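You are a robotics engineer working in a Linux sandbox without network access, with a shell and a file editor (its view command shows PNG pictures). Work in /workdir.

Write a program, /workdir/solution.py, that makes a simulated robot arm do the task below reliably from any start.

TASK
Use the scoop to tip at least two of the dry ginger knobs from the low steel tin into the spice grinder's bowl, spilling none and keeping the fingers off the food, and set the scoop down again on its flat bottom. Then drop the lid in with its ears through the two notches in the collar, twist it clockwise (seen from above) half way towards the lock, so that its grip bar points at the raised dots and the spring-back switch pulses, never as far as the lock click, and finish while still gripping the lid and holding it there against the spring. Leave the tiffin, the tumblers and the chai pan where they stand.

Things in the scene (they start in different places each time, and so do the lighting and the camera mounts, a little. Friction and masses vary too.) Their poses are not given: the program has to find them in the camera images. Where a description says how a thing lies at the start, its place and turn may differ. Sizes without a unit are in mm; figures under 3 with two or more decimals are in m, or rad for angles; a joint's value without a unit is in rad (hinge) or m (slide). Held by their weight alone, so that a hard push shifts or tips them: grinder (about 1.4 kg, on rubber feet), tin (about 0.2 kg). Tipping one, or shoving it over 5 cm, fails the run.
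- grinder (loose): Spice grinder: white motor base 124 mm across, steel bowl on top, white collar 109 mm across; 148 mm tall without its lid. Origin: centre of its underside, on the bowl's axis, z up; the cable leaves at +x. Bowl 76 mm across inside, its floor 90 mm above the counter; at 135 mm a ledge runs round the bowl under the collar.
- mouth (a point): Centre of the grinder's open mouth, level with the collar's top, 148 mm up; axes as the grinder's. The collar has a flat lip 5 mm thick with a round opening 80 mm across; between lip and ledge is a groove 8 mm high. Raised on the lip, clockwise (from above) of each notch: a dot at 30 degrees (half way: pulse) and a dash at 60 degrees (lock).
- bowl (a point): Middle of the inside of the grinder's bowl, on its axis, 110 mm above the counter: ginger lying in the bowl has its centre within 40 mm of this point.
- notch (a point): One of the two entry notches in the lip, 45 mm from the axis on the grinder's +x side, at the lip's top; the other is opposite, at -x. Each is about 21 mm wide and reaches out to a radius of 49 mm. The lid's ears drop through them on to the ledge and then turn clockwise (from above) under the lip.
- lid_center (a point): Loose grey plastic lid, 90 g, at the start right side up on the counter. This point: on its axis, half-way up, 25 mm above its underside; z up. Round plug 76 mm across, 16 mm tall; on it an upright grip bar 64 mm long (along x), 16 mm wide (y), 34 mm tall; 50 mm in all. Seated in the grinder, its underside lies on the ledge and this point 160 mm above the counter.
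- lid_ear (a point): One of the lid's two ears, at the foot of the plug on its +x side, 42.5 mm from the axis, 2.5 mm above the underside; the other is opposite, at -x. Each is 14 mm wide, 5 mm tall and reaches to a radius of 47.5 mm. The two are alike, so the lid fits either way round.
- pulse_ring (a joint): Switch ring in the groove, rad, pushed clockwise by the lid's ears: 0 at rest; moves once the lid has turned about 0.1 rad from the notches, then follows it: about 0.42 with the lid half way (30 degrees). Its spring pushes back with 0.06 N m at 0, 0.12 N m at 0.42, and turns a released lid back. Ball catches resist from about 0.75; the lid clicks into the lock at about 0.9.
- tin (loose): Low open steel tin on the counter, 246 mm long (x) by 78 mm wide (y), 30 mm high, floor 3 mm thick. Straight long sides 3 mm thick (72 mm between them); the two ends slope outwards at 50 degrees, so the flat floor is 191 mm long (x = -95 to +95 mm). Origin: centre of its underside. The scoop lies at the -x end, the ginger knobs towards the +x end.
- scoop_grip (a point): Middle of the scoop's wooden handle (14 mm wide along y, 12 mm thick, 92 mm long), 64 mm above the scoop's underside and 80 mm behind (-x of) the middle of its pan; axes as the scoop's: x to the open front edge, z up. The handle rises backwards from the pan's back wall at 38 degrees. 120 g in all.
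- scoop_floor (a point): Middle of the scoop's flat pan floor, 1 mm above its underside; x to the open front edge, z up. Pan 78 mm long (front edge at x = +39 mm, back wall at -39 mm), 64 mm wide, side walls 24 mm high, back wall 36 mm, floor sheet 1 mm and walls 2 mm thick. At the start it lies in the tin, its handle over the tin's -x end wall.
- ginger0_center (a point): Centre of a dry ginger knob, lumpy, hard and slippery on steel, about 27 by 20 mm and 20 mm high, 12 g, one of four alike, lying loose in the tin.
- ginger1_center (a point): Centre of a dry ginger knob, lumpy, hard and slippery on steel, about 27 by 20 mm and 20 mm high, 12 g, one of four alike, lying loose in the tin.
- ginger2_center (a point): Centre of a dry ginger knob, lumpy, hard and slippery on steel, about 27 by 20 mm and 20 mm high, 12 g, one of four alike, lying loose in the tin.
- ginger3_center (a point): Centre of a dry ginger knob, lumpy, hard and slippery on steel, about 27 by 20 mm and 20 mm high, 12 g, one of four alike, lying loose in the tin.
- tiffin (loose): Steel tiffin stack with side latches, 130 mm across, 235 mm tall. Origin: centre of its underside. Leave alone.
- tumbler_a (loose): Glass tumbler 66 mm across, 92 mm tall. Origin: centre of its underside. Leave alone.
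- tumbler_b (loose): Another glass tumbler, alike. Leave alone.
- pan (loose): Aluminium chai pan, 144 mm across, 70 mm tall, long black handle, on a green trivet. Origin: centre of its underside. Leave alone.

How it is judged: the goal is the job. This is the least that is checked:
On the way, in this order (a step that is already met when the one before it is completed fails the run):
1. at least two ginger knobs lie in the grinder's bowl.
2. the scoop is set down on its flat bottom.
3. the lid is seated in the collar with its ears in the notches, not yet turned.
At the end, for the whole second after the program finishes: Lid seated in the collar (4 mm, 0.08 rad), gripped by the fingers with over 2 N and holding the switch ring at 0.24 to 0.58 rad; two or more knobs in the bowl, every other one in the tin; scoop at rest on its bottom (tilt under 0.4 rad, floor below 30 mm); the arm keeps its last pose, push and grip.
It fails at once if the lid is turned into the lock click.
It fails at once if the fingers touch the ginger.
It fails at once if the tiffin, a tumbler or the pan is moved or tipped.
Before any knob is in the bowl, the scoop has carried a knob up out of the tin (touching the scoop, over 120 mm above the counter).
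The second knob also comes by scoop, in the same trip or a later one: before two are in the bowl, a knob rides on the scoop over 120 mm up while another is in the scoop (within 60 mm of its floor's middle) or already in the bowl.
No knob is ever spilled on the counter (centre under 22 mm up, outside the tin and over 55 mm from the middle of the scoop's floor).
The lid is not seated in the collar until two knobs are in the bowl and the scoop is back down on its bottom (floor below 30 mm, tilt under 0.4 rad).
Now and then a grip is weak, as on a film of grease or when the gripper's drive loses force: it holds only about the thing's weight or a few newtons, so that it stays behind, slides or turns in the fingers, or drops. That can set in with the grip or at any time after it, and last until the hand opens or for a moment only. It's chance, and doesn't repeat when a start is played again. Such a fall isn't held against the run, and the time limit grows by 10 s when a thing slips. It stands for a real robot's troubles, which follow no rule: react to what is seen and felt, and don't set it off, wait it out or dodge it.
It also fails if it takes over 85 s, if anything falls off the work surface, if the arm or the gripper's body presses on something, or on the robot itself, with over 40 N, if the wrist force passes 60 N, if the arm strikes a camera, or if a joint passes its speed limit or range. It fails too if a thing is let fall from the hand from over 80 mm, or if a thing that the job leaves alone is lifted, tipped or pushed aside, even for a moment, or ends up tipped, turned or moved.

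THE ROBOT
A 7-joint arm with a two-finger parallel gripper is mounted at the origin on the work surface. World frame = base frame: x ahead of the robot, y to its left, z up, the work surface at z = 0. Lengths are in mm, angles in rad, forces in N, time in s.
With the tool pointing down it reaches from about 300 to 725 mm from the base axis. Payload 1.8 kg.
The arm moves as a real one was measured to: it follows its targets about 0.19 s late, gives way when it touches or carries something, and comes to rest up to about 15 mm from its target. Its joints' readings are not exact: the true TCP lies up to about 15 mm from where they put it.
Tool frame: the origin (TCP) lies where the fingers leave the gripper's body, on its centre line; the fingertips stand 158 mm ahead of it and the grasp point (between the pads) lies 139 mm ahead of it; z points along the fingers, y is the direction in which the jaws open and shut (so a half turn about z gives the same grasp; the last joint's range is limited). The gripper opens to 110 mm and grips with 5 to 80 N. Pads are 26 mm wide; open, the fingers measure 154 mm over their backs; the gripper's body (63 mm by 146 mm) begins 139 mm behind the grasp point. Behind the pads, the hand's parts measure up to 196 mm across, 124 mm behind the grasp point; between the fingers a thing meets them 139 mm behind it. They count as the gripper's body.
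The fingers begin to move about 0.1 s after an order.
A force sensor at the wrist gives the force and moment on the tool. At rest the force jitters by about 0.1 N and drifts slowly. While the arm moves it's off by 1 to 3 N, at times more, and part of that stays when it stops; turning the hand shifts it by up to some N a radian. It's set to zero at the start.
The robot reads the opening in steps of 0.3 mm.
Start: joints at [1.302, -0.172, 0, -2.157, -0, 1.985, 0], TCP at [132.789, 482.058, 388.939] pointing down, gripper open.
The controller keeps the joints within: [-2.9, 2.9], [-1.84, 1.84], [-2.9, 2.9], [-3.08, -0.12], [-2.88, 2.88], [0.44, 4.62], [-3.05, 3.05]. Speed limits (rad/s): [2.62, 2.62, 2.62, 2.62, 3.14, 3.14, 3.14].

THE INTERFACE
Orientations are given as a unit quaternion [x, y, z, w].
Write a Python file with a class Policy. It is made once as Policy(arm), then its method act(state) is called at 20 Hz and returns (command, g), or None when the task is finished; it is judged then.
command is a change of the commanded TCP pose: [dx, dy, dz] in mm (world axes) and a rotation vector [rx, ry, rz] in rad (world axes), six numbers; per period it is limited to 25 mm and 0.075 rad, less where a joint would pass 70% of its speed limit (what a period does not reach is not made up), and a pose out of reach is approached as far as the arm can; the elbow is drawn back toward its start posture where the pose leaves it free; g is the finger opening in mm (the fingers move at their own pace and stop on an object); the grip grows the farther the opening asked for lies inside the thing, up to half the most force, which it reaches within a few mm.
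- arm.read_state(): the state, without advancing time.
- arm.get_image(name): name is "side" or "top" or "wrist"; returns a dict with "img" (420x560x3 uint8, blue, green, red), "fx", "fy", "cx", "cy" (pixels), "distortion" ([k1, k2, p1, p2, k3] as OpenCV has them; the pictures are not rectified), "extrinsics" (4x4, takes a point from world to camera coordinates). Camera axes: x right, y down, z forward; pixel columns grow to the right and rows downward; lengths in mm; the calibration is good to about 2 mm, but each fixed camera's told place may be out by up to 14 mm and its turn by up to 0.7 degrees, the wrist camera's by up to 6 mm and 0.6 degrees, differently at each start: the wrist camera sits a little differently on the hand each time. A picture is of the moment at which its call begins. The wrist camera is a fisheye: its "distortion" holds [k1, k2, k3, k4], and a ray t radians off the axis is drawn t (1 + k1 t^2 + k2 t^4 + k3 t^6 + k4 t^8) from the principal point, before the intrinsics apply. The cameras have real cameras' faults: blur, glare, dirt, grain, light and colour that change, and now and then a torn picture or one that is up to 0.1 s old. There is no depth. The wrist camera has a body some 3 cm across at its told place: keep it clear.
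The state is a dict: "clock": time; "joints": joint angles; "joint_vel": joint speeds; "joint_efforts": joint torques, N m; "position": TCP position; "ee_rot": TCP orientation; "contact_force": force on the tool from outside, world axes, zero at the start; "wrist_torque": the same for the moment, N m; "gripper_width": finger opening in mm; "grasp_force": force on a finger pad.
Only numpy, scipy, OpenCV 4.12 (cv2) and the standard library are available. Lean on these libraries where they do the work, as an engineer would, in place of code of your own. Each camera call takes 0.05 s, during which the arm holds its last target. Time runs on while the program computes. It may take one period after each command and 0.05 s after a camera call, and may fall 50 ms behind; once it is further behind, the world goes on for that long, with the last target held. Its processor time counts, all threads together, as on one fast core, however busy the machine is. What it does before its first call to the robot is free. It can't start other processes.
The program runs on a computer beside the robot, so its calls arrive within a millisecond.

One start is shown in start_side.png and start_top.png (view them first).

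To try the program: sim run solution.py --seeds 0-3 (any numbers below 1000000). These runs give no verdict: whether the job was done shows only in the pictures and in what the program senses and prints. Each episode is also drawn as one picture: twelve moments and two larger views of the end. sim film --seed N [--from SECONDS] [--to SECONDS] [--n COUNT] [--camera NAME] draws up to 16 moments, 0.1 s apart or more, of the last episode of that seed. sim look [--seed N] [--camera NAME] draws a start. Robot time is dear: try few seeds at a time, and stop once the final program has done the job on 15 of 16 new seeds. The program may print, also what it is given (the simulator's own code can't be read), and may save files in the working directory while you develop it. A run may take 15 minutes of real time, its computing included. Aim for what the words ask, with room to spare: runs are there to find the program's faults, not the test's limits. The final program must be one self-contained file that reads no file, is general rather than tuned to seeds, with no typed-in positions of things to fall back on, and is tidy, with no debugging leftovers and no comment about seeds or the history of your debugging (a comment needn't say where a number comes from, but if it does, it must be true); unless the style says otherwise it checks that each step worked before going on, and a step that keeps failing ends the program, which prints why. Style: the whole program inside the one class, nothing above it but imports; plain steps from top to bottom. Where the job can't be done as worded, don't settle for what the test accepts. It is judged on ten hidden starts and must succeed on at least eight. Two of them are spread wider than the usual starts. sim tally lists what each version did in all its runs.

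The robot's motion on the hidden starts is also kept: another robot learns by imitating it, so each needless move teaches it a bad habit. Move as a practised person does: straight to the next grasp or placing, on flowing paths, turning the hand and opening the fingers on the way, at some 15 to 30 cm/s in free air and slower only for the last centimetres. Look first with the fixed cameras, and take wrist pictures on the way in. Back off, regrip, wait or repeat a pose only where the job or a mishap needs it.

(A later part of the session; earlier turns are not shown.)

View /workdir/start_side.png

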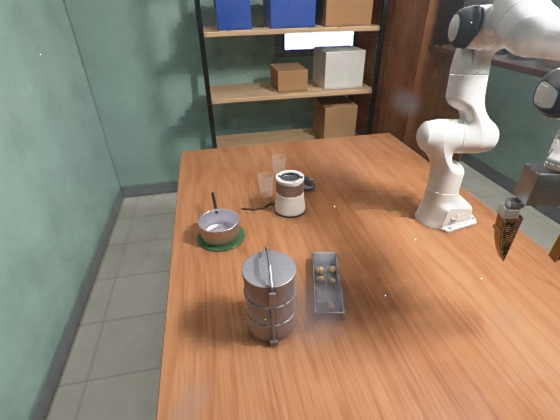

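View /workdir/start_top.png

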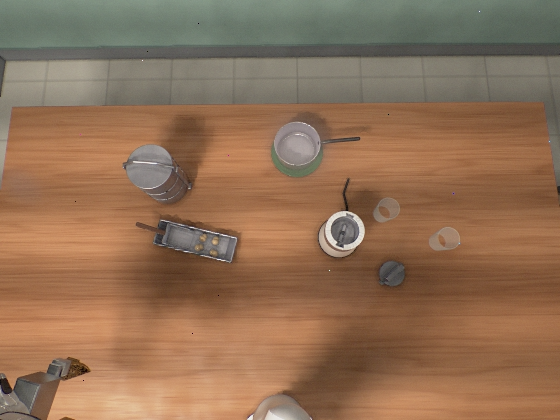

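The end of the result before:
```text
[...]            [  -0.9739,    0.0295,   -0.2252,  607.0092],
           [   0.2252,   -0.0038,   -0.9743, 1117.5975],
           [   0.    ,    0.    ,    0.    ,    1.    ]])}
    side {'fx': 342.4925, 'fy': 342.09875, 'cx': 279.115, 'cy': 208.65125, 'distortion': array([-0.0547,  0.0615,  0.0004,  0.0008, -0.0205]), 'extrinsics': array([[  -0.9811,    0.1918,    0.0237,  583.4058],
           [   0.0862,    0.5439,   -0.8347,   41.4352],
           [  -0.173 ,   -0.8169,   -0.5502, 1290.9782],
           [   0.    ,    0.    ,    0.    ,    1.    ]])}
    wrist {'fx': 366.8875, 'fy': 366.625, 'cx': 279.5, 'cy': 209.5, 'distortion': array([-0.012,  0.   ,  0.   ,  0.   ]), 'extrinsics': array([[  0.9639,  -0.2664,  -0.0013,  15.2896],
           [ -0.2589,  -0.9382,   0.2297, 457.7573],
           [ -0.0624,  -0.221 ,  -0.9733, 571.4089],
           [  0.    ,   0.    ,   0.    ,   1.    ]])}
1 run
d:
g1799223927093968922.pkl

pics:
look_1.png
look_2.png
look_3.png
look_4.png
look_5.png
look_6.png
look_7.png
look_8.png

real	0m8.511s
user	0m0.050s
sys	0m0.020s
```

```bash
cd /workdir; sed -i '/print/d;/for n in (.top.,.side.,.wrist.):$/{x;s/^/x/;/xx/{x;d};x}' grab.py; cat grab.py; time sim run grab.py --seeds 1-11 | tail -3; ls d
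cat > util.py <<'E'
import numpy as np, cv2, pickle, glob
from scipy.spatial.transform import Rotation as Rot
np.set_printoptions(precision=3,suppress=True,linewidth=160)
def proj(c,P,fish=False):
    E=np.asarray(c['extrinsics']);Q=P.reshape(-1,3)@E[:3,:3].T+E[:3,3]
    K=np.array([[c['fx'],0,c['cx']],[0,c['fy'],c['cy']],[0,0,1]])
    if len(c['distortion'])==4:
        r=np.hypot(Q[:,0],Q[:,1])+1e-9;t=np.arctan2(r,Q[:,2]);t=t*(1+c['distortion'][0]*t*t)
        return np.c_[c['fx']*t*Q[:,0]/r+c['cx'],c['fy']*t*Q[:,1]/r+c['cy']]
    return cv2.projectPoints(Q,np.zeros(3),np.zeros(3),K,np.asarray(c['distortion']))[0].reshape(-1,2)
def ortho(c,z,x0=250,x1=850,y0=-500,y1=500,s=1.0):
    X,Y=np.meshgrid(np.arange(x1,x0,-s),np.arange(y1,y0,-s),indexing='ij')
    uv=proj(c,np.stack([X,Y,X*0+z],-1)).reshape(*X.shape,2).astype(np.float32)
    return cv2.remap(c['img'],uv[...,0],uv[...,1],cv2.INTER_CUBIC)
E
python3 -c "
from util import *
F=sorted(glob.glob('d/g*.pkl'))
O=[]
for f in F:
    D=pickle.load(open(f,'rb'))
    O.append(ortho(D['top'][0],30,s=1.6))
    for n in ('top','side'):
        E=D[n][0]['extrinsics'];print(n,-E[:3,:3].T@E[:3,3],end=' ')
    E=D['wrist'][0]['extrinsics'];st=D['st'];R=Rot.from_quat(st['ee_rot']).as_matrix()
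    print(R.T@(-E[:3,:3].T@E[:3,3]-st['position']),Rot.from_matrix(R.T@E[:3,:3].T).as_euler('xyz',degrees=True),D['wrist'][0]['fx'])
cv2.imwrite('m.png',np.vstack([np.hstack(O[i:i+3]) for i in range(0,12,3)]))
"
```

View /workdir/m.png

```text
import numpy as np, pickle, os, time
class Policy:
    def __init__(s, arm):
        s.arm=arm
    def act(s, st):
        D={'st':st}
        for n in ('top','side','wrist'):
            D[n]=[s.arm.get_image(n) for _ in range(3 if n!='wrist' else 1)]
        k=len([f for f in os.listdir('/workdir/d') if f.startswith('g')])
        pickle.dump(D,open(f'/workdir/d/g{time.time_ns()}.pkl','wb'))
        return None
seed 11: ran (1.65 s)
  peaks (forces smoothed over 0.04 s; joint_speed as a share of its limit): {'wrist_N': 0.04, 'joint_speed': 0.0}
11 run
g1799223927093968922.pkl
g1799223979112081403.pkl
g1799223979184966965.pkl
g1799223979331330907.pkl
g1799223979577482617.pkl
g1799223988019856101.pkl
g1799223991018215526.pkl
g1799223991540384908.pkl
g1799223992483555175.pkl
g1799223998885386730.pkl
g1799224001956686474.pkl
g1799224002805864187.pkl
top [ 339.525  -12.183 1225.586] side [792.128 920.215 731.056] [ 76.664 -14.226 -62.281] [-13.257  -0.075  90.047] 366.8875
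top [ 342.666   -1.761 1253.763] side [771.495 951.738 735.525] [ 76.661 -14.232 -62.285] [-13.258  -0.075  90.047] 366.8875
top [ 330.568   14.539 1254.541] side [790.404 942.572 769.607] [ 76.653 -14.241 -62.291] [-13.258  -0.075  90.047] 366.8875
top [ 314.822  -12.855 1240.186] side [807.181 903.815 761.202] [ 76.665 -14.231 -62.286] [-13.258  -0.075  90.047] 366.8875
top [ 312.125    1.41  1240.293] side [791.917 933.712 746.436] [ 76.664 -14.233 -62.288] [-13.258  -0.075  90.047] 366.8875
top [ 326.232   10.642 1230.209] side [770.541 929.617 756.32 ] [ 76.656 -14.239 -62.29 ] [-13.257  -0.075  90.047] 366.8875
top [ 306.91   -12.245 1226.381] side [771.728 920.412 756.373] [ 76.672 -14.239 -62.297] [-13.257  -0.075  90.047] 366.8875
top [ 349.861  -13.359 1238.34 ] side [788.997 928.285 750.618] [ 76.664 -14.235 -62.284] [-13.258  -0.075  90.047] 366.8875
top [ 348.055    3.446 1242.876] side [804.5   917.44  775.269] [ 76.654 -14.25  -62.289] [-13.258  -0.075  90.046] 366.8875
top [ 331.71     2.568 1248.929] side [803.754 939.313 751.066] [ 76.649 -14.234 -62.279] [-13.258  -0.075  90.048] 366.8875
top [ 318.878   -9.506 1254.123] side [801.713 917.37  782.325] [ 76.66  -14.248 -62.299] [-13.257  -0.075  90.047] 366.8875
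top [ 353.692  -15.69  1252.207] side [808.54  945.95  775.358] [ 76.659 -14.23  -62.285] [-13.257  -0.075  90.047] 366.8875

real	0m36.123s
user	0m0.066s
sys	0m0.018s
```

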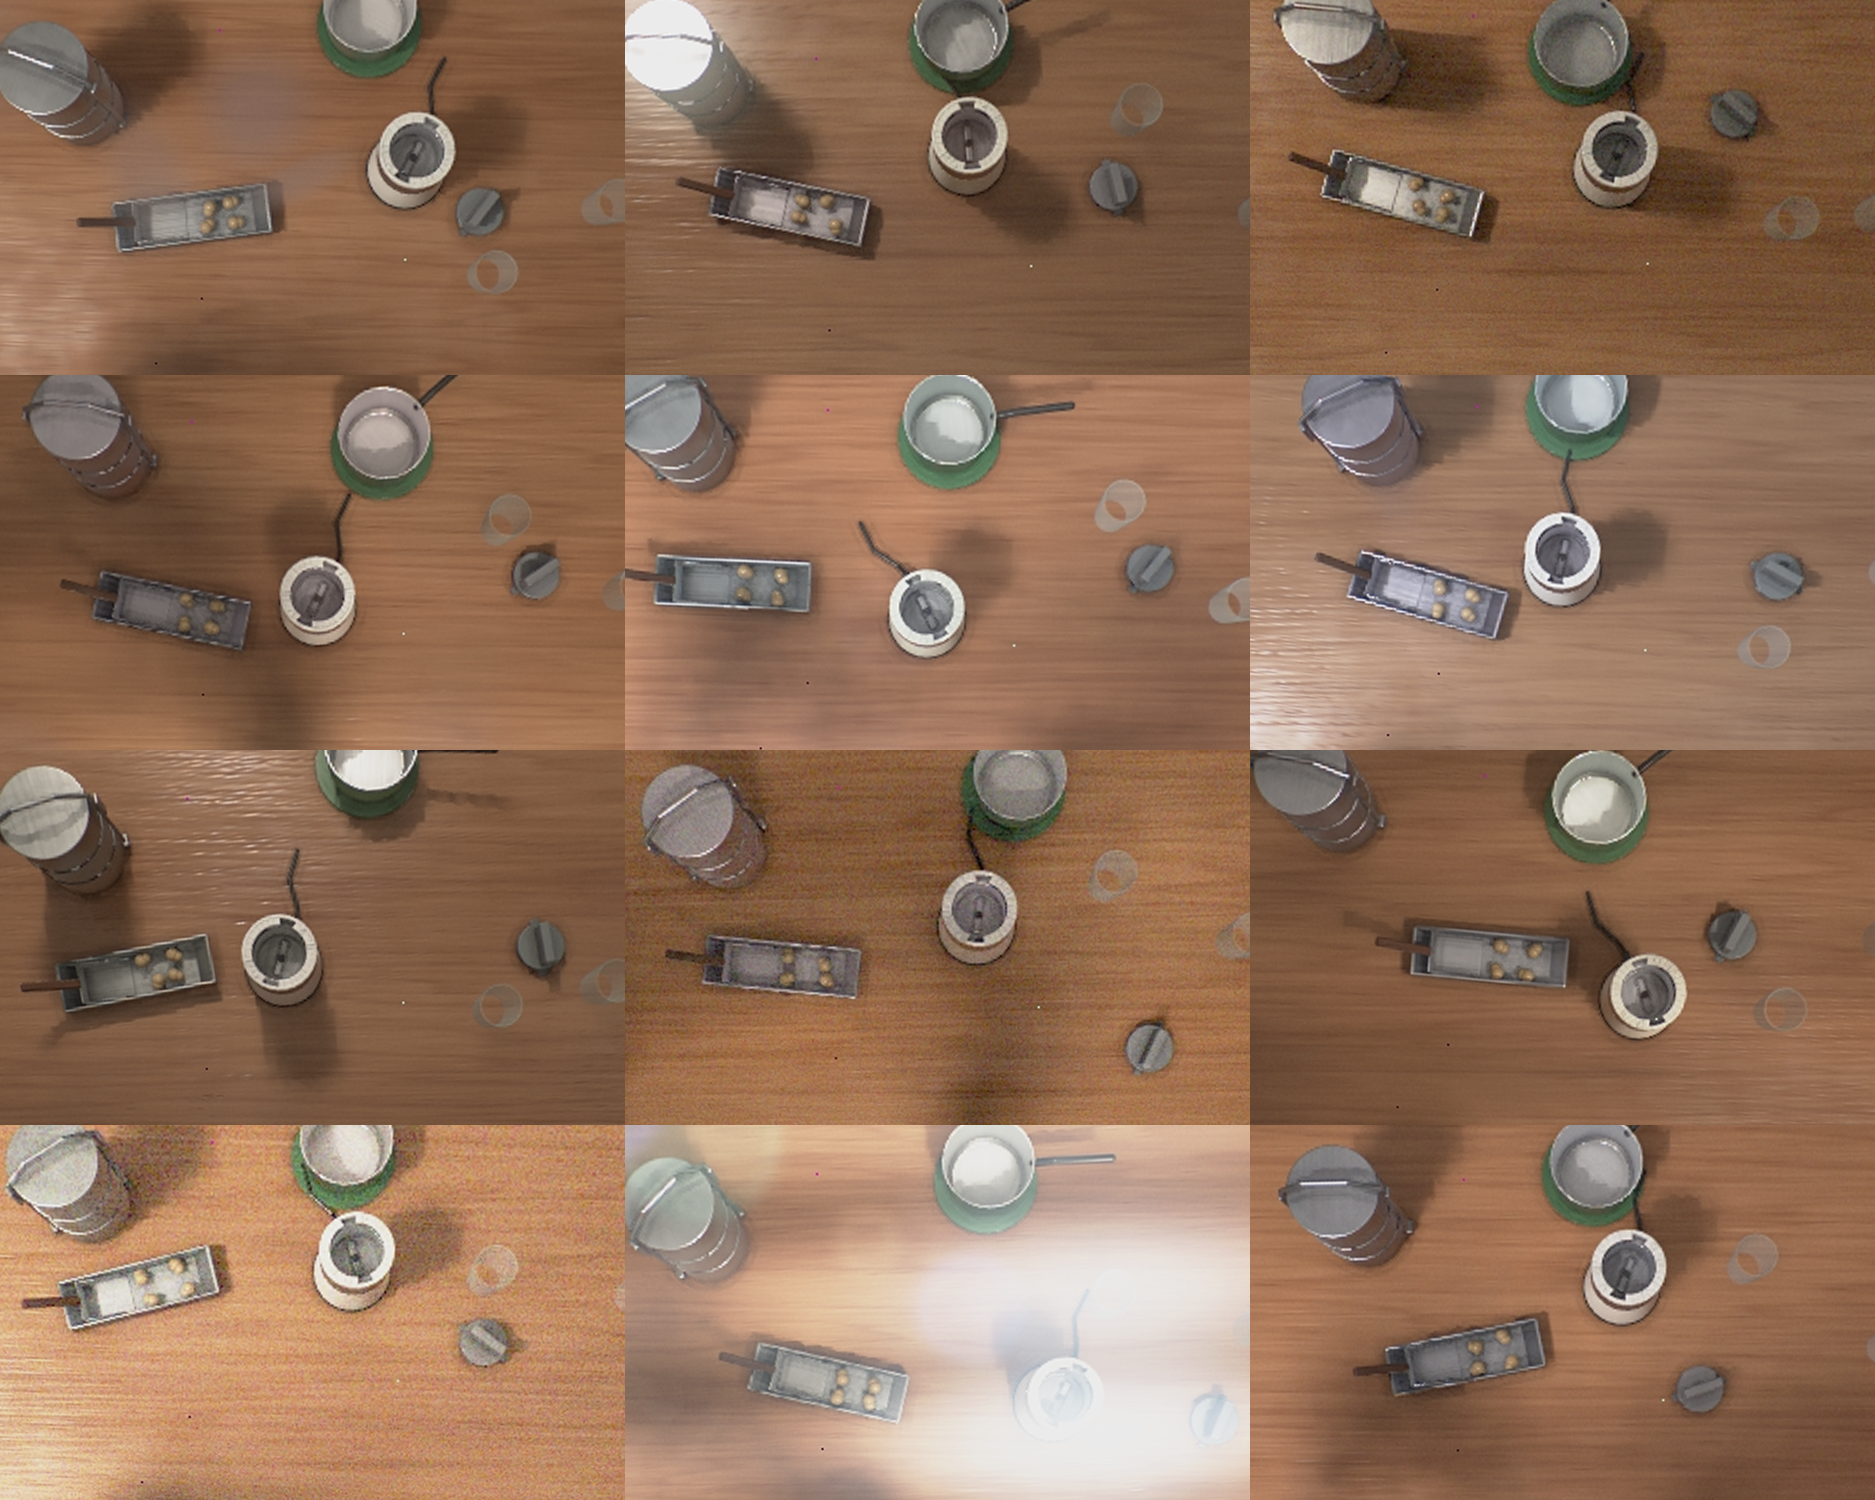

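```bash
cd /workdir; python3 -c "
from util import *
F=sorted(glob.glob('d/g*.pkl'))
O=[]
for f in F:
    D=pickle.load(open(f,'rb'))
    O.append(cv2.resize(D['side'][0]['img'][120:370,130:430],None,fx=1.6,fy=1.6,interpolation=cv2.INTER_CUBIC))
cv2.imwrite('m.png',np.vstack([np.hstack(O[i:i+4]) for i in range(0,12,4)]))
"
cat > ex1.py <<'E'
import numpy as np, pickle, os, time
from scipy.spatial.transform import Rotation as Rot
class Policy:
    def __init__(s, arm):
        s.arm=arm; s.gen=None; s.log=[]; s.imgs=[]; s.g=110
    def act(s, st):
        s.st=st
        if s.gen is None:
            s.p=np.array(st['position']); s.R=Rot.from_quat(st['ee_rot']); s.gen=s.run()
        r=next(s.gen,None)
        s.log.append((st,s.p.copy(),s.R.as_quat()))
        if r is None: pickle.dump((s.log,s.imgs),open('/workdir/d/ex1.pkl','wb'))
        return r
    def ori(s,yaw,pitch=0):
        return Rot.from_euler('ZYX',[yaw,pitch,180],degrees=True)
    def go(s,G,R,T,g=None,wait=0.8):
        G0=s.p+s.R.apply([0,0,139]);R0=s.R;rv=(R*R0.inv()).as_rotvec()
        if g is not None: s.g=g
        n=int(T*20)
        for i in range(1,n+1):
            u=i/n;u=u*u*(3-2*u)
            Rn=Rot.from_rotvec(rv*u)*R0;p=G0+(np.array(G)-G0)*u-Rn.apply([0,0,139])
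            c=np.r_[p-s.p,(Rn*s.R.inv()).as_rotvec()];s.p=p;s.R=Rn
            yield c,s.g
        for i in range(int(wait*20)): yield np.zeros(6),s.g
        s.imgs.append((s.arm.read_state(),s.arm.get_image('wrist')))
    def run(s):
        # seed 0 only, rough positions
        yield from s.go([490,370,200],s.ori(-85,-15),3.2,50)
        yield from s.go([495,365,130],s.ori(-85,-15),1,50)
        yield from s.go([495,365,130],s.ori(-85,0),1,14)
        yield from s.go([560,-60,290],s.ori(-85,0),2.5,14)
        yield from s.go([600,-160,240],s.ori(-85,0),1,16)
        yield from s.go([600,-160,240],s.ori(-15,0),1.5,60)
        yield from s.go([515,-268,220],s.ori(-45,0),1,60)
        yield from s.go([515,-268,110],s.ori(-45,0),1,60)
E
sim run ex1.py --seeds 0
python3 -c "
from util import *
L,I=pickle.load(open('d/ex1.pkl','rb'))
O=[i[1]['img'] for i in I]
cv2.imwrite('m2.png',np.vstack([np.hstack(O[i:i+3]) for i in (0,3)]+[np.hstack(O[5:8])]))
for st,p,q in L[::4]:
    print('%.2f'%st['clock'],st['position']-p,np.degrees((Rot.from_quat(st['ee_rot'])*Rot.from_quat(q).inv()).as_rotvec()),st['contact_force'],st['wrist_torque'],'%.1f'%st['gripper_width'])
"
```

View /workdir/m.png

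View /workdir/m2.png

```text
seed 0: ran (20.3 s)
  peaks (forces smoothed over 0.04 s; joint_speed as a share of its limit): {'wrist_N': 1.23, 'joint_speed': 0.38}
seed 0 drawn, picture: /workdir/pics/film_13_0.png
1 run
0.00 [-0.222  0.078  0.036] [0.001 0.015 0.115] [0. 0. 0.] [-0.001 -0.001 -0.002] 110.4
0.20 [-5.29  1.84  0.87] [0.034 0.366 2.746] [-0.371  0.032 -0.181] [ 0.001  0.012 -0.001] 84.6
0.40 [-13.678   4.731   2.598] [0.108 1.137 6.82 ] [-0.798  0.167  0.466] [0.018 0.041 0.006] 50.6
0.60 [-20.672   6.351   4.074] [ 0.094  2.074 10.163] [-0.771  0.025 -0.056] [0.031 0.049 0.003] 50.0
0.80 [-25.7     6.103   5.439] [-0.12   2.616 12.949] [-0.329  0.226 -0.456] [0.047 0.055 0.005] 50.0
1.00 [-30.25    5.373   6.698] [-0.237  2.993 15.178] [ 0.836 -0.047 -0.649] [ 0.082  0.087 -0.001] 50.0
1.20 [-34.647   3.754   6.491] [-0.186  3.237 16.859] [ 1.893  0.431 -0.37 ] [0.121 0.109 0.   ] 50.0
1.40 [-39.444   0.239   4.703] [-0.116  3.426 17.994] [ 1.324  0.24  -0.644] [ 0.154  0.149 -0.008] 50.0
1.60 [-43.014  -1.384   4.674] [ 0.213  3.395 18.599] [ 1.543 -0.674  0.528] [ 0.194  0.16  -0.018] 50.0
1.80 [-44.467  -0.663   4.643] [ 0.855  3.072 18.709] [ 0.895 -1.648 -0.056] [ 0.23   0.161 -0.022] 50.0
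2.00 [-44.493  -0.141   3.662] [ 1.26   2.813 18.213] [ 1.747 -2.975  0.555] [ 0.286  0.15  -0.026] 50.0
2.20 [-43.319  -0.301   3.077] [ 1.358  2.684 17.066] [ 0.296 -3.702  0.566] [ 0.335  0.104 -0.027] 50.0
2.40 [-39.912  -0.708   2.587] [ 1.248  2.33  15.401] [ 1.232 -3.791 -0.338] [ 0.375  0.064 -0.027] 50.0
2.60 [-33.951  -1.758   1.822] [ 0.788  1.653 13.269] [ 0.526 -4.783  0.372] [ 0.414  0.025 -0.036] 50.0
2.80 [-25.967  -3.296   0.816] [ 0.159  0.827 10.616] [ 1.451 -4.276 -0.392] [ 0.435 -0.022 -0.03 ] 50.0
3.00 [-17.017  -4.406  -0.64 ] [-0.08   0.283  7.249] [-0.071 -5.575  0.83 ] [ 0.465 -0.042 -0.031] 50.0
3.20 [-6.742 -5.421 -2.296] [-0.191 -0.23   3.399] [ 0.028 -4.807  0.519] [ 0.471 -0.066 -0.041] 50.0
3.40 [-1.335 -5.283 -3.148] [-0.308 -0.517  1.568] [-0.142 -4.605  0.745] [ 0.478 -0.054 -0.04 ] 50.0
3.60 [-0.695 -4.649 -2.797] [-0.357 -0.597  1.204] [-0.502 -4.26   0.373] [ 0.485 -0.04  -0.046] 50.0
3.80 [-0.917 -4.219 -2.474] [-0.291 -0.554  1.109] [-0.213 -4.44   0.536] [ 0.484 -0.035 -0.047] 50.0
4.00 [-1.034 -4.027 -2.097] [-0.202 -0.469  1.053] [-0.515 -4.235  0.457] [ 0.477 -0.032 -0.048] 50.0
4.25 [-1.824 -3.192  7.957] [-0.118 -0.369  0.998] [-0.11  -4.421  0.95 ] [ 0.476 -0.045 -0.038] 50.0
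4.45 [-2.905 -2.22  21.816] [-0.374 -0.025  0.852] [ 0.171 -4.021  0.677] [ 0.474 -0.069 -0.045] 50.0
4.65 [-2.392 -1.092 27.126] [-0.766  0.388  0.685] [ 0.328 -4.342  0.766] [ 0.491 -0.08  -0.043] 50.0
4.85 [-1.14  -0.815 20.228] [-0.871  0.573  0.612] [ 0.133 -5.023  0.112] [ 0.516 -0.099 -0.037] 50.0
5.05 [-0.135 -1.673  6.065] [-0.914  0.734  0.549] [-0.091 -4.693  0.108] [ 0.52  -0.107 -0.035] 50.0
5.25 [ 0.176 -2.06  -1.018] [-0.886  0.832  0.503] [-0.24  -4.981  0.435] [ 0.506 -0.097 -0.05 ] 50.0
5.45 [ 0.125 -1.662 -1.173] [-0.781  0.836  0.487] [-0.196 -4.483  0.83 ] [ 0.495 -0.099 -0.045] 50.0
5.65 [-0.012 -1.46  -1.307] [-0.719  0.878  0.463] [-0.294 -4.397  0.959] [ 0.498 -0.105 -0.036] 50.0
5.85 [-0.093 -1.155 -1.508] [-0.776  0.917  0.435] [-0.05  -4.542  0.581] [ 0.494 -0.108 -0.04 ] 50.0
6.10 [-0.217  4.242 -2.851] [-2.869  0.699  0.435] [-0.193 -4.093  0.801] [ 0.484 -0.068 -0.054] 25.3
6.30 [ 3.346 12.841 -5.855] [-5.775 -0.267  0.208] [-0.656 -4.548  0.725] [ 0.47  -0.104 -0.04 ] 14.1
6.50 [ 6.578 16.713 -8.39 ] [-6.881 -0.583 -0.568] [-0.781 -4.244  0.193] [ 0.347 -0.091 -0.043] 13.9
6.70 [ 8.714 13.339 -6.823] [-5.92  -0.324 -0.779] [ 0.611 -4.467  0.685] [ 0.147 -0.126 -0.041] 13.9
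6.90 [ 8.916  4.95  -4.996] [-3.34   0.045 -0.826] [-0.415 -4.795  0.954] [-0.029 -0.14  -0.032] 13.9
7.10 [ 7.075 -0.131 -4.42 ] [-1.976  0.218 -0.795] [-0.058 -4.485  0.247] [-0.095 -0.135 -0.033] 13.9
7.30 [ 4.802  0.667 -4.511] [-1.77   0.229 -0.632] [-0.067 -4.389 -0.065] [-0.063 -0.12  -0.038] 13.9
7.50 [ 4.129  1.364 -4.824] [-1.695  0.263 -0.55 ] [ 0.048 -4.665  0.009] [-0.072 -0.133 -0.037] 13.9
7.70 [ 4.229  1.653 -5.073] [-1.637  0.3   -0.582] [ 0.072 -4.539  0.001] [-0.081 -0.142 -0.038] 13.9
7.95 [ 2.645 12.677 -9.305] [-1.582  0.338 -0.626] [ 0.022 -4.068 -0.088] [-0.034 -0.131 -0.038] 13.9
8.15 [  0.909  30.259 -16.378] [-1.518  0.33  -0.699] [-0.927 -3.96  -0.242] [ 0.016 -0.113 -0.043] 13.9
8.35 [  1.371  44.832 -22.019] [-1.263  0.173 -0.733] [-1.058 -4.743  0.46 ] [-0.007 -0.1   -0.044] 13.9
8.55 [  3.436  54.272 -25.432] [-0.95  -0.28  -0.821] [ 0.14  -4.39  -0.516] [-0.04  -0.123 -0.038] 13.9
8.75 [  4.04   59.044 -27.281] [-0.875 -0.354 -0.942] [ 1.001 -3.81   0.248] [-0.077 -0.106 -0.035] 13.9
8.95 [  3.395  60.714 -27.462] [-0.752 -0.248 -1.071] [-1.934 -5.26  -0.623] [-0.107 -0.1   -0.036] 13.9
9.15 [  2.211  59.636 -26.637] [-0.495 -0.141 -1.196] [ 0.485 -4.436  0.437] [-0.139 -0.103 -0.042] 13.9
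9.35 [ -0.227  55.733 -26.157] [-0.144 -0.122 -1.285] [ 0.545 -4.551 -0.11 ] [-0.161 -0.138 -0.039] 13.9
9.55 [ -4.187  49.239 -26.058] [ 0.188 -0.116 -1.313] [ 0.125 -4.661 -0.682] [-0.202 -0.079 -0.034] 13.9
9.75 [ -5.145  40.624 -22.627] [ 0.315 -0.249 -1.283] [-0.02  -5.256  0.024] [-0.233 -0.126 -0.045] 13.9
9.95 [ -5.962  29.185 -16.635] [ 0.315 -0.453 -1.209] [-0.431 -4.373 -0.387] [-0.243 -0.094 -0.038] 13.9
10.15 [-6.54  14.821 -8.646] [ 0.26  -0.652 -1.122] [-0.128 -4.006 -0.338] [-0.246 -0.082 -0.037] 13.9
10.35 [-4.779  1.396 -3.314] [ 0.12  -0.669 -1.079] [-0.136 -5.458 -0.023] [-0.255 -0.083 -0.037] 13.9
10.55 [-3.241 -0.441 -3.573] [ 0.019 -0.543 -0.998] [ 0.025 -4.388  0.042] [-0.186 -0.089 -0.038] 13.9
10.75 [-2.507  1.389 -4.386] [-0.022 -0.455 -0.812] [-0.304 -4.378  0.176] [-0.156 -0.091 -0.041] 13.9
10.95 [-2.444  1.37  -4.291] [-0.032 -0.449 -0.815] [-0.069 -4.457  0.068] [-0.176 -0.089 -0.036] 13.9
11.20 [-4.894  7.086 -1.125] [-0.041 -0.453 -0.854] [-0.161 -4.33  -0.018] [-0.16  -0.086 -0.041] 13.9
11.40 [-13.248  25.567   8.628] [-0.083 -0.333 -0.865] [-0.359 -3.828  0.131] [-0.058 -0.075 -0.047] 16.0
11.60 [-21.641  36.169  15.651] [-0.305  0.332 -0.841] [-0.936 -3.876  0.439] [-0.097 -0.052 -0.045] 16.0
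11.80 [-23.447  33.639  15.145] [-0.741  0.737 -0.808] [-0.487 -4.437  0.418] [-0.158 -0.125 -0.033] 16.0
12.00 [-18.507  20.217   7.125] [-0.811  0.949 -0.83 ] [ 0.271 -5.479 -0.796] [-0.207 -0.16  -0.029] 16.0
12.20 [-10.68    2.235  -2.95 ] [-0.832  1.154 -0.877] [ 0.265 -5.559  0.11 ] [-0.239 -0.182 -0.03 ] 16.0
12.40 [-6.991 -1.359 -4.755] [-0.885  1.137 -0.828] [-0.585 -4.383 -0.289] [-0.174 -0.156 -0.039] 16.0
12.60 [-5.308  0.824 -3.218] [-0.799  0.909 -0.579] [ 0.258 -4.078  0.317] [-0.133 -0.152 -0.039] 16.0
12.80 [-5.035  1.052 -3.108] [-0.673  0.854 -0.542] [-0.125 -4.228  0.066] [-0.152 -0.139 -0.037] 16.0
13.05 [-5.063  0.812 -3.321] [-0.536  0.826 -2.512] [-0.071 -4.581 -0.034] [-0.165 -0.136 -0.043] 16.0
13.25 [-4.802  1.465 -3.378] [-0.457  0.774 -8.701] [-0.089 -4.419 -0.011] [-0.169 -0.125 -0.045] 57.9
13.45 [-4.506  2.141 -3.471] [ -0.299   0.729 -13.97 ] [-0.139 -3.695  0.76 ] [-0.158 -0.134 -0.045] 59.8
13.65 [-4.334  2.312 -3.547] [ -0.08    0.697 -17.071] [ 0.012 -4.356 -0.44 ] [-0.171 -0.135 -0.044] 60.1
13.85 [-4.157  2.517 -3.58 ] [  0.171   0.668 -17.763] [ 0.417 -3.98   0.293] [-0.153 -0.134 -0.036] 60.1
14.05 [-3.981  2.8   -3.584] [  0.422   0.632 -15.997] [ 0.887 -3.09  -0.017] [-0.142 -0.135 -0.036] 60.1
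14.25 [-3.853  3.014 -3.556] [  0.645   0.578 -11.766] [ 1.714 -3.39  -0.129] [-0.138 -0.132 -0.03 ] 60.1
14.45 [-3.803  3.041 -3.526] [ 0.765  0.516 -5.292] [ 1.601 -2.832 -0.378] [-0.132 -0.126 -0.026] 60.1
14.65 [-3.792  3.005 -3.502] [ 0.796  0.486 -1.934] [ 1.582 -2.988 -0.112] [-0.136 -0.116 -0.027] 60.1
14.85 [-3.736  3.182 -3.481] [ 0.787  0.483 -1.277] [ 1.642 -2.87  -0.143] [-0.129 -0.121 -0.023] 60.1
15.05 [-3.709  3.284 -3.488] [ 0.783  0.484 -1.155] [ 1.767 -2.838 -0.061] [-0.133 -0.119 -0.027] 60.1
15.25 [-3.101  4.034 -3.344] [ 0.782  0.483 -0.918] [ 1.72  -2.689  0.018] [-0.129 -0.119 -0.026] 60.1
15.50 [ 9.361 19.351 -0.363] [0.801 0.451 3.482] [ 1.992 -2.365  0.094] [-0.049 -0.135 -0.029] 60.1
15.70 [28.152 35.473  4.076] [0.83  0.502 9.221] [ 2.46  -1.606  0.63 ] [ 0.022 -0.199 -0.019] 60.1
15.90 [37.33  35.326  2.882] [ 0.745  0.827 11.061] [ 2.815 -2.552 -0.557] [-0.103 -0.204 -0.031] 60.1
16.10 [31.182 23.16   0.611] [0.662 1.051 9.21 ] [ 2.217 -3.808 -0.186] [-0.206 -0.136 -0.027] 60.1
16.30 [13.889  3.325 -2.026] [0.624 1.087 4.101] [ 1.082 -5.095 -0.444] [-0.271 -0.076 -0.037] 60.1
16.50 [ 4.082 -5.228 -3.508] [0.648 1.039 1.224] [ 1.135 -3.956 -0.191] [-0.22  -0.097 -0.035] 60.1
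16.70 [ 3.685 -3.752 -3.559] [0.646 0.977 0.752] [ 1.192 -3.414 -0.175] [-0.155 -0.145 -0.038] 60.1
16.90 [ 4.283 -2.518 -3.688] [0.651 0.955 0.699] [ 1.648 -3.498 -0.041] [-0.156 -0.145 -0.035] 60.1
17.10 [ 4.497 -2.114 -2.959] [0.679 0.94  0.688] [ 1.488 -3.547 -0.016] [-0.16  -0.146 -0.037] 60.1
17.35 [ 4.417 -2.338 12.868] [0.693 0.879 0.664] [ 1.373 -3.822  0.076] [-0.166 -0.143 -0.038] 60.1
17.55 [ 3.111 -1.705 33.162] [0.585 0.623 0.657] [ 1.443 -3.083 -0.207] [-0.171 -0.143 -0.034] 60.1
17.75 [ 0.542 -0.416 40.758] [0.489 0.535 0.644] [ 0.94  -3.641  0.338] [-0.142 -0.119 -0.037] 60.1
17.95 [-0.444 -0.014 31.109] [0.423 0.718 0.638] [ 1.   -2.14  0.67] [-0.152 -0.145 -0.037] 60.1
18.15 [-0.836  0.046  9.094] [0.395 0.942 0.642] [ 0.578 -3.709 -1.088] [-0.146 -0.142 -0.034] 60.1
18.35 [-0.644 -0.113 -2.663] [0.417 1.043 0.644] [ 1.416 -3.817 -0.575] [-0.151 -0.15  -0.03 ] 60.1
18.55 [-0.178 -0.35  -2.706] [0.391 0.898 0.638] [ 1.309 -3.691  0.106] [-0.156 -0.148 -0.033] 60.1
18.75 [-0.092 -0.342 -2.7  ] [0.421 0.859 0.637] [ 1.315 -3.782  0.073] [-0.157 -0.142 -0.033] 60.1
18.95 [-0.054 -0.289 -2.712] [0.457 0.838 0.638] [ 1.346 -3.714  0.01 ] [-0.155 -0.144 -0.037] 60.1
```

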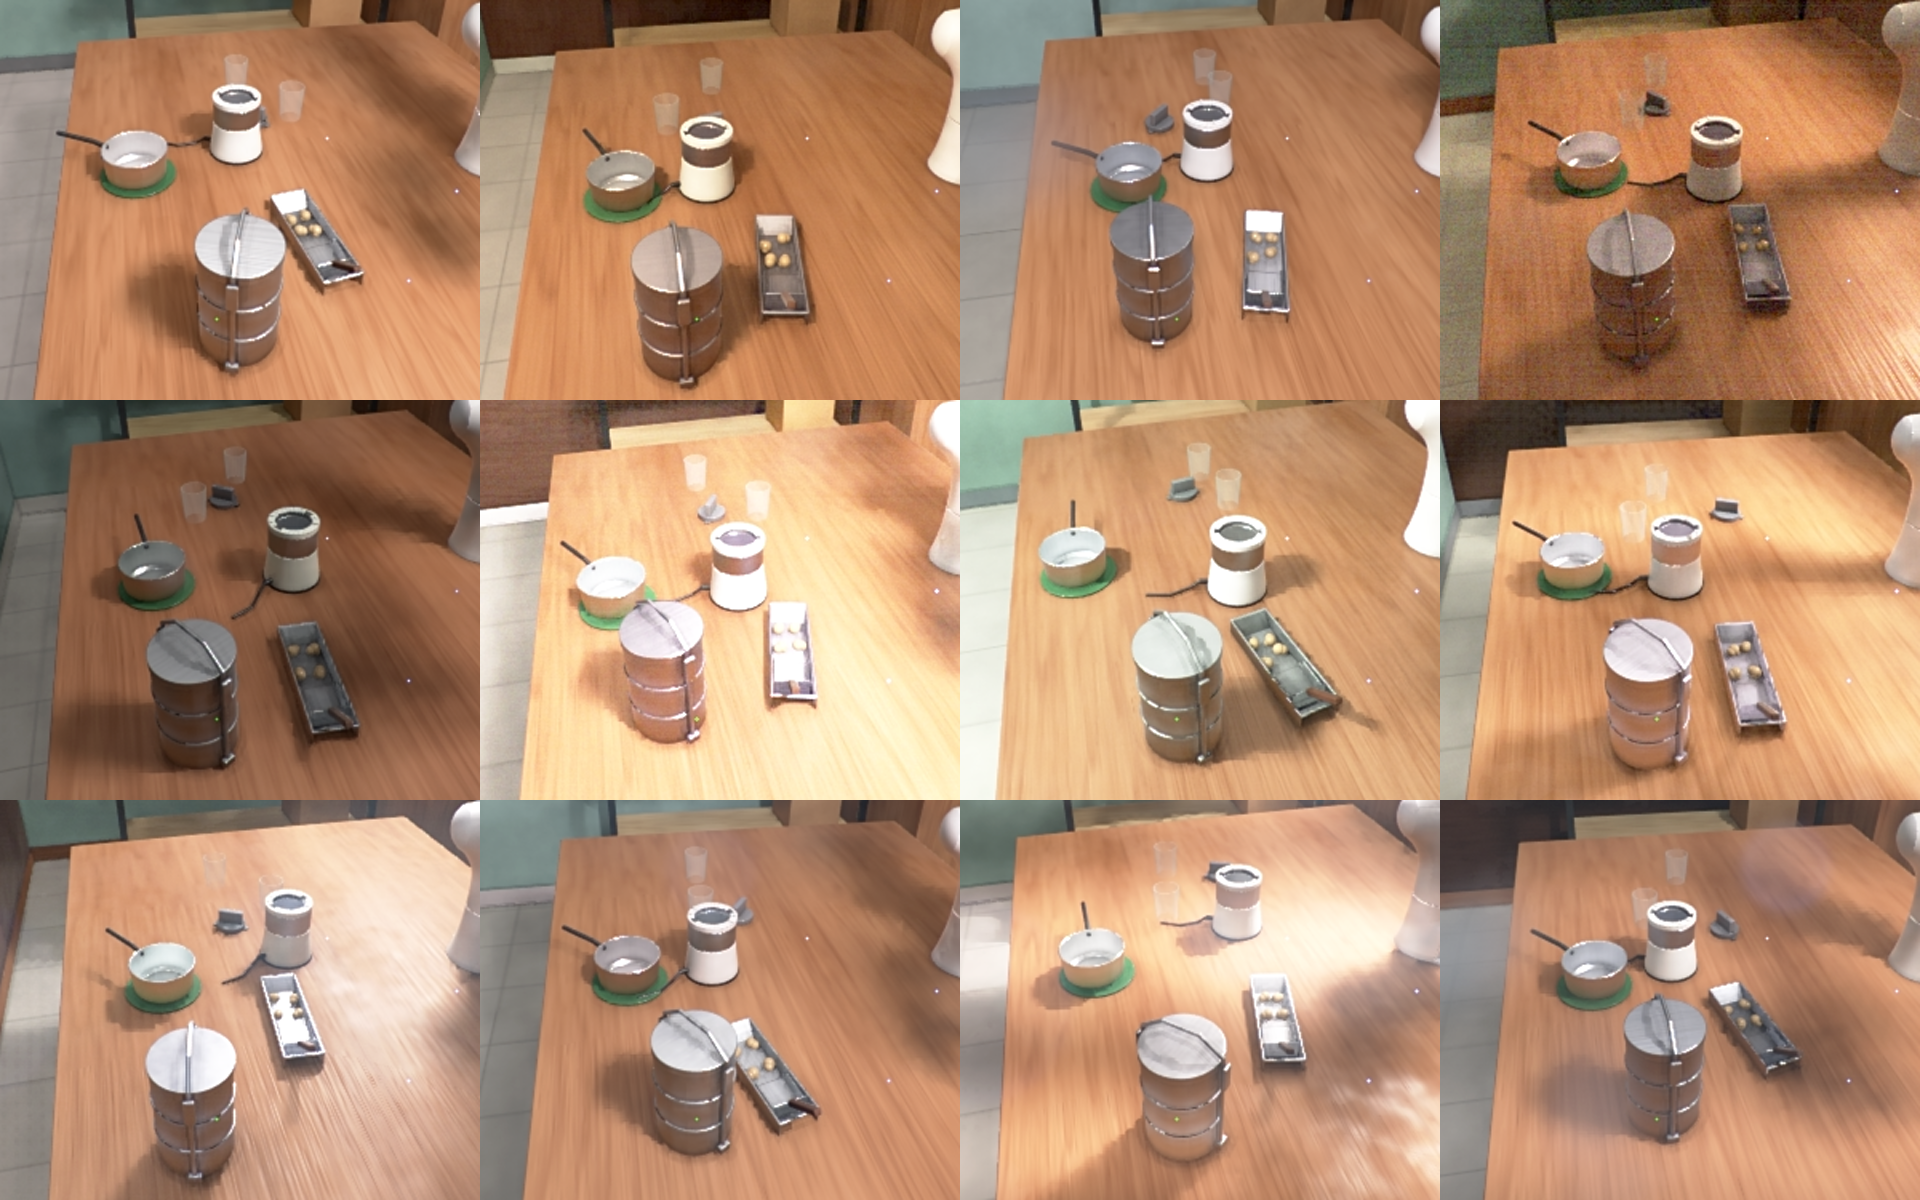

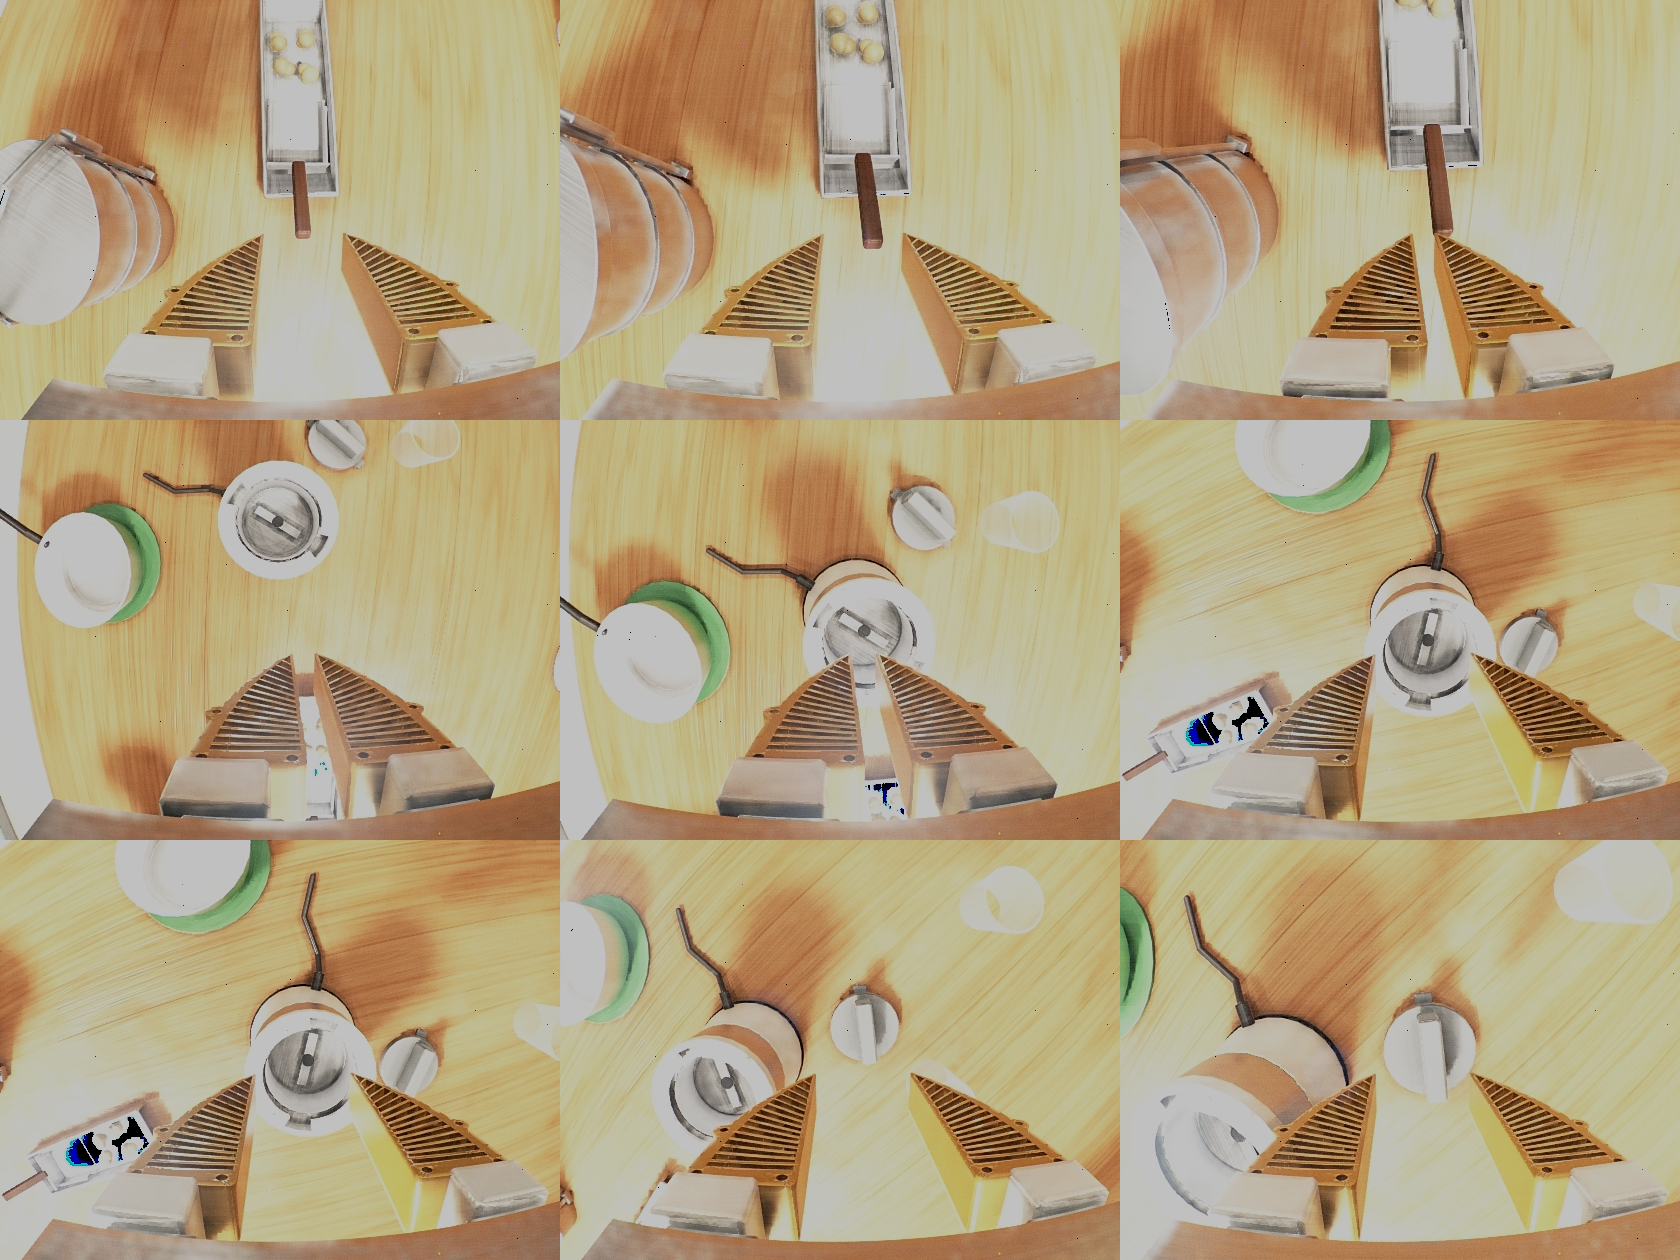

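```bash
cd /workdir; cat > t1.py <<'E'
from util import *
import time
F=sorted(glob.glob('d/g*.pkl'))
S=4.0
xs=np.arange(230,900,S);ys=np.arange(-620,620,S)
X,Y=np.meshgrid(xs,ys,indexing='ij')
def plan(c,z):
    uv=proj(dict(c),np.stack([X,Y,X*0+z],-1)).reshape(*X.shape,2).astype(np.float32)
    im=cv2.GaussianBlur(cv2.medianBlur(c['img'],3).astype(np.float32),(0,0),0.6)
    return cv2.remap(im,uv[...,0],uv[...,1],cv2.INTER_LINEAR,borderMode=cv2.BORDER_REPLICATE)
def ncc(im,T,M,floor):
    M=M.astype(np.float32);M/=M.sum();T=T.astype(np.float32);T=T-(T*M).sum();T/=np.sqrt((T*T*M).sum())
    m=cv2.filter2D(im,-1,M);v=cv2.filter2D(im*im,-1,M)-m*m
    return cv2.filter2D(im,-1,T*M)/np.sqrt(np.maximum(v,0)+floor**2)
O=[]
for f in F:
    D=pickle.load(open(f,'rb'));row=[]
    for cam in ('top','side'):
        c=D[cam][0]
        def ch(z):
            p=plan(c,z);return (p[...,0]-p[...,2])/(p[...,0]+p[...,2]+20), np.log(p.sum(2)+30)
        g=np.arange(-36,37)*S;U,V=np.meshgrid(g,g,indexing='ij');R=np.hypot(U,V)
        C,L=ch(20)
        best=np.full(X.shape,-1.0);by=X*0
        for a in np.radians(np.arange(0,180,6)):
            u=U*np.cos(a)+V*np.sin(a);v=-U*np.sin(a)+V*np.cos(a)
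            s=ncc(C,(abs(u)<123)&(abs(v)<41),(abs(u)<138)&(abs(v)<58),0.02)
            by[s>best]=a;best=np.maximum(best,s)
        lid=ncc(C,R<40,R<58,0.03)
        C,L=ch(148)
        gr=0.5*ncc(L,(R>40)&(R<54),(R>26)&(R<64),0.03)+0.5*ncc(C,R<54,(R>42)&(R<68),0.02)
        out=[]
        for s in (best,lid,gr):
            s=s.copy();i=np.unravel_index(s.argmax(),s.shape);v=s[i];s[np.hypot(X-X[i],Y-Y[i])<70]=-1
            out.append('(%4d %4d %.2f/%.2f)'%(X[i],Y[i],v,s.max()))
        print(cam.ljust(4),*out)
E
python3 t1.py
```

```text
top  ( 506  192 0.82/0.55) ( 514 -268 0.91/0.63) ( 582 -152 0.75/0.31)
side ( 490  188 0.81/0.69) ( 502   96 0.74/0.62) ( 578 -128 0.63/0.42)
top  ( 522  240 0.83/0.52) ( 554 -284 0.90/0.61) ( 606  -44 0.78/0.29)
side ( 514  240 0.80/0.67) ( 494  140 0.74/0.58) ( 602  -44 0.59/0.42)
top  ( 542  256 0.83/0.59) ( 670 -276 0.91/0.64) ( 586  -80 0.77/0.33)
side ( 542  260 0.84/0.62) ( 518  168 0.76/0.75) ( 594  -52 0.61/0.43)
top  ( 478  228 0.87/0.54) ( 534 -360 0.90/0.63) ( 482   -8 0.76/0.36)
side ( 482  220 0.82/0.64) ( 462  128 0.74/0.61) ( 498    0 0.72/0.44)
top  ( 518  328 0.83/0.54) ( 542 -340 0.89/0.65) ( 462   16 0.76/0.32)
side ( 522  300 0.84/0.68) ( 518  204 0.74/0.70) ( 474    0 0.68/0.41)
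top  ( 502  216 0.85/0.54) ( 530 -348 0.90/0.61) ( 546    0 0.73/0.32)
side ( 494  208 0.77/0.66) ( 542 -324 0.73/0.65) ( 550    8 0.57/0.42)
top  ( 494  288 0.83/0.52) ( 538 -368 0.90/0.59) ( 506   48 0.83/0.35)
side ( 494  280 0.82/0.67) ( 514  192 0.71/0.69) ( 514   52 0.63/0.40)
top  ( 506  252 0.89/0.56) ( 374 -340 0.92/0.63) ( 574  -60 0.77/0.35)
side ( 506  256 0.86/0.66) ( 374 -308 0.74/0.73) ( 574  -52 0.66/0.45)
top  ( 522  116 0.86/0.58) ( 554 -272 0.90/0.59) ( 450 -124 0.74/0.35)
side ( 506  100 0.71/0.59) ( 546 -276 0.70/0.67) ( 438 -144 0.62/0.33)
top  ( 590  280 0.83/0.55) ( 506 -276 0.89/0.59) ( 618  -64 0.74/0.32)
side ( 578  288 0.66/0.62) ( 566  336 0.61/0.56) ( 618  -28 0.57/0.41)
top  ( 442  176 0.78/0.49) ( 458  264 0.56/0.49) ( 762  -72 0.30/0.28)
side ( 462  156 0.75/0.61) ( 438   60 0.58/0.56) ( 438 -196 0.58/0.35)
top  ( 482  156 0.87/0.57) ( 430 -220 0.90/0.65) ( 598  -96 0.77/0.32)
side ( 478  160 0.82/0.66) ( 438 -188 0.73/0.71) ( 602  -72 0.65/0.39)
```

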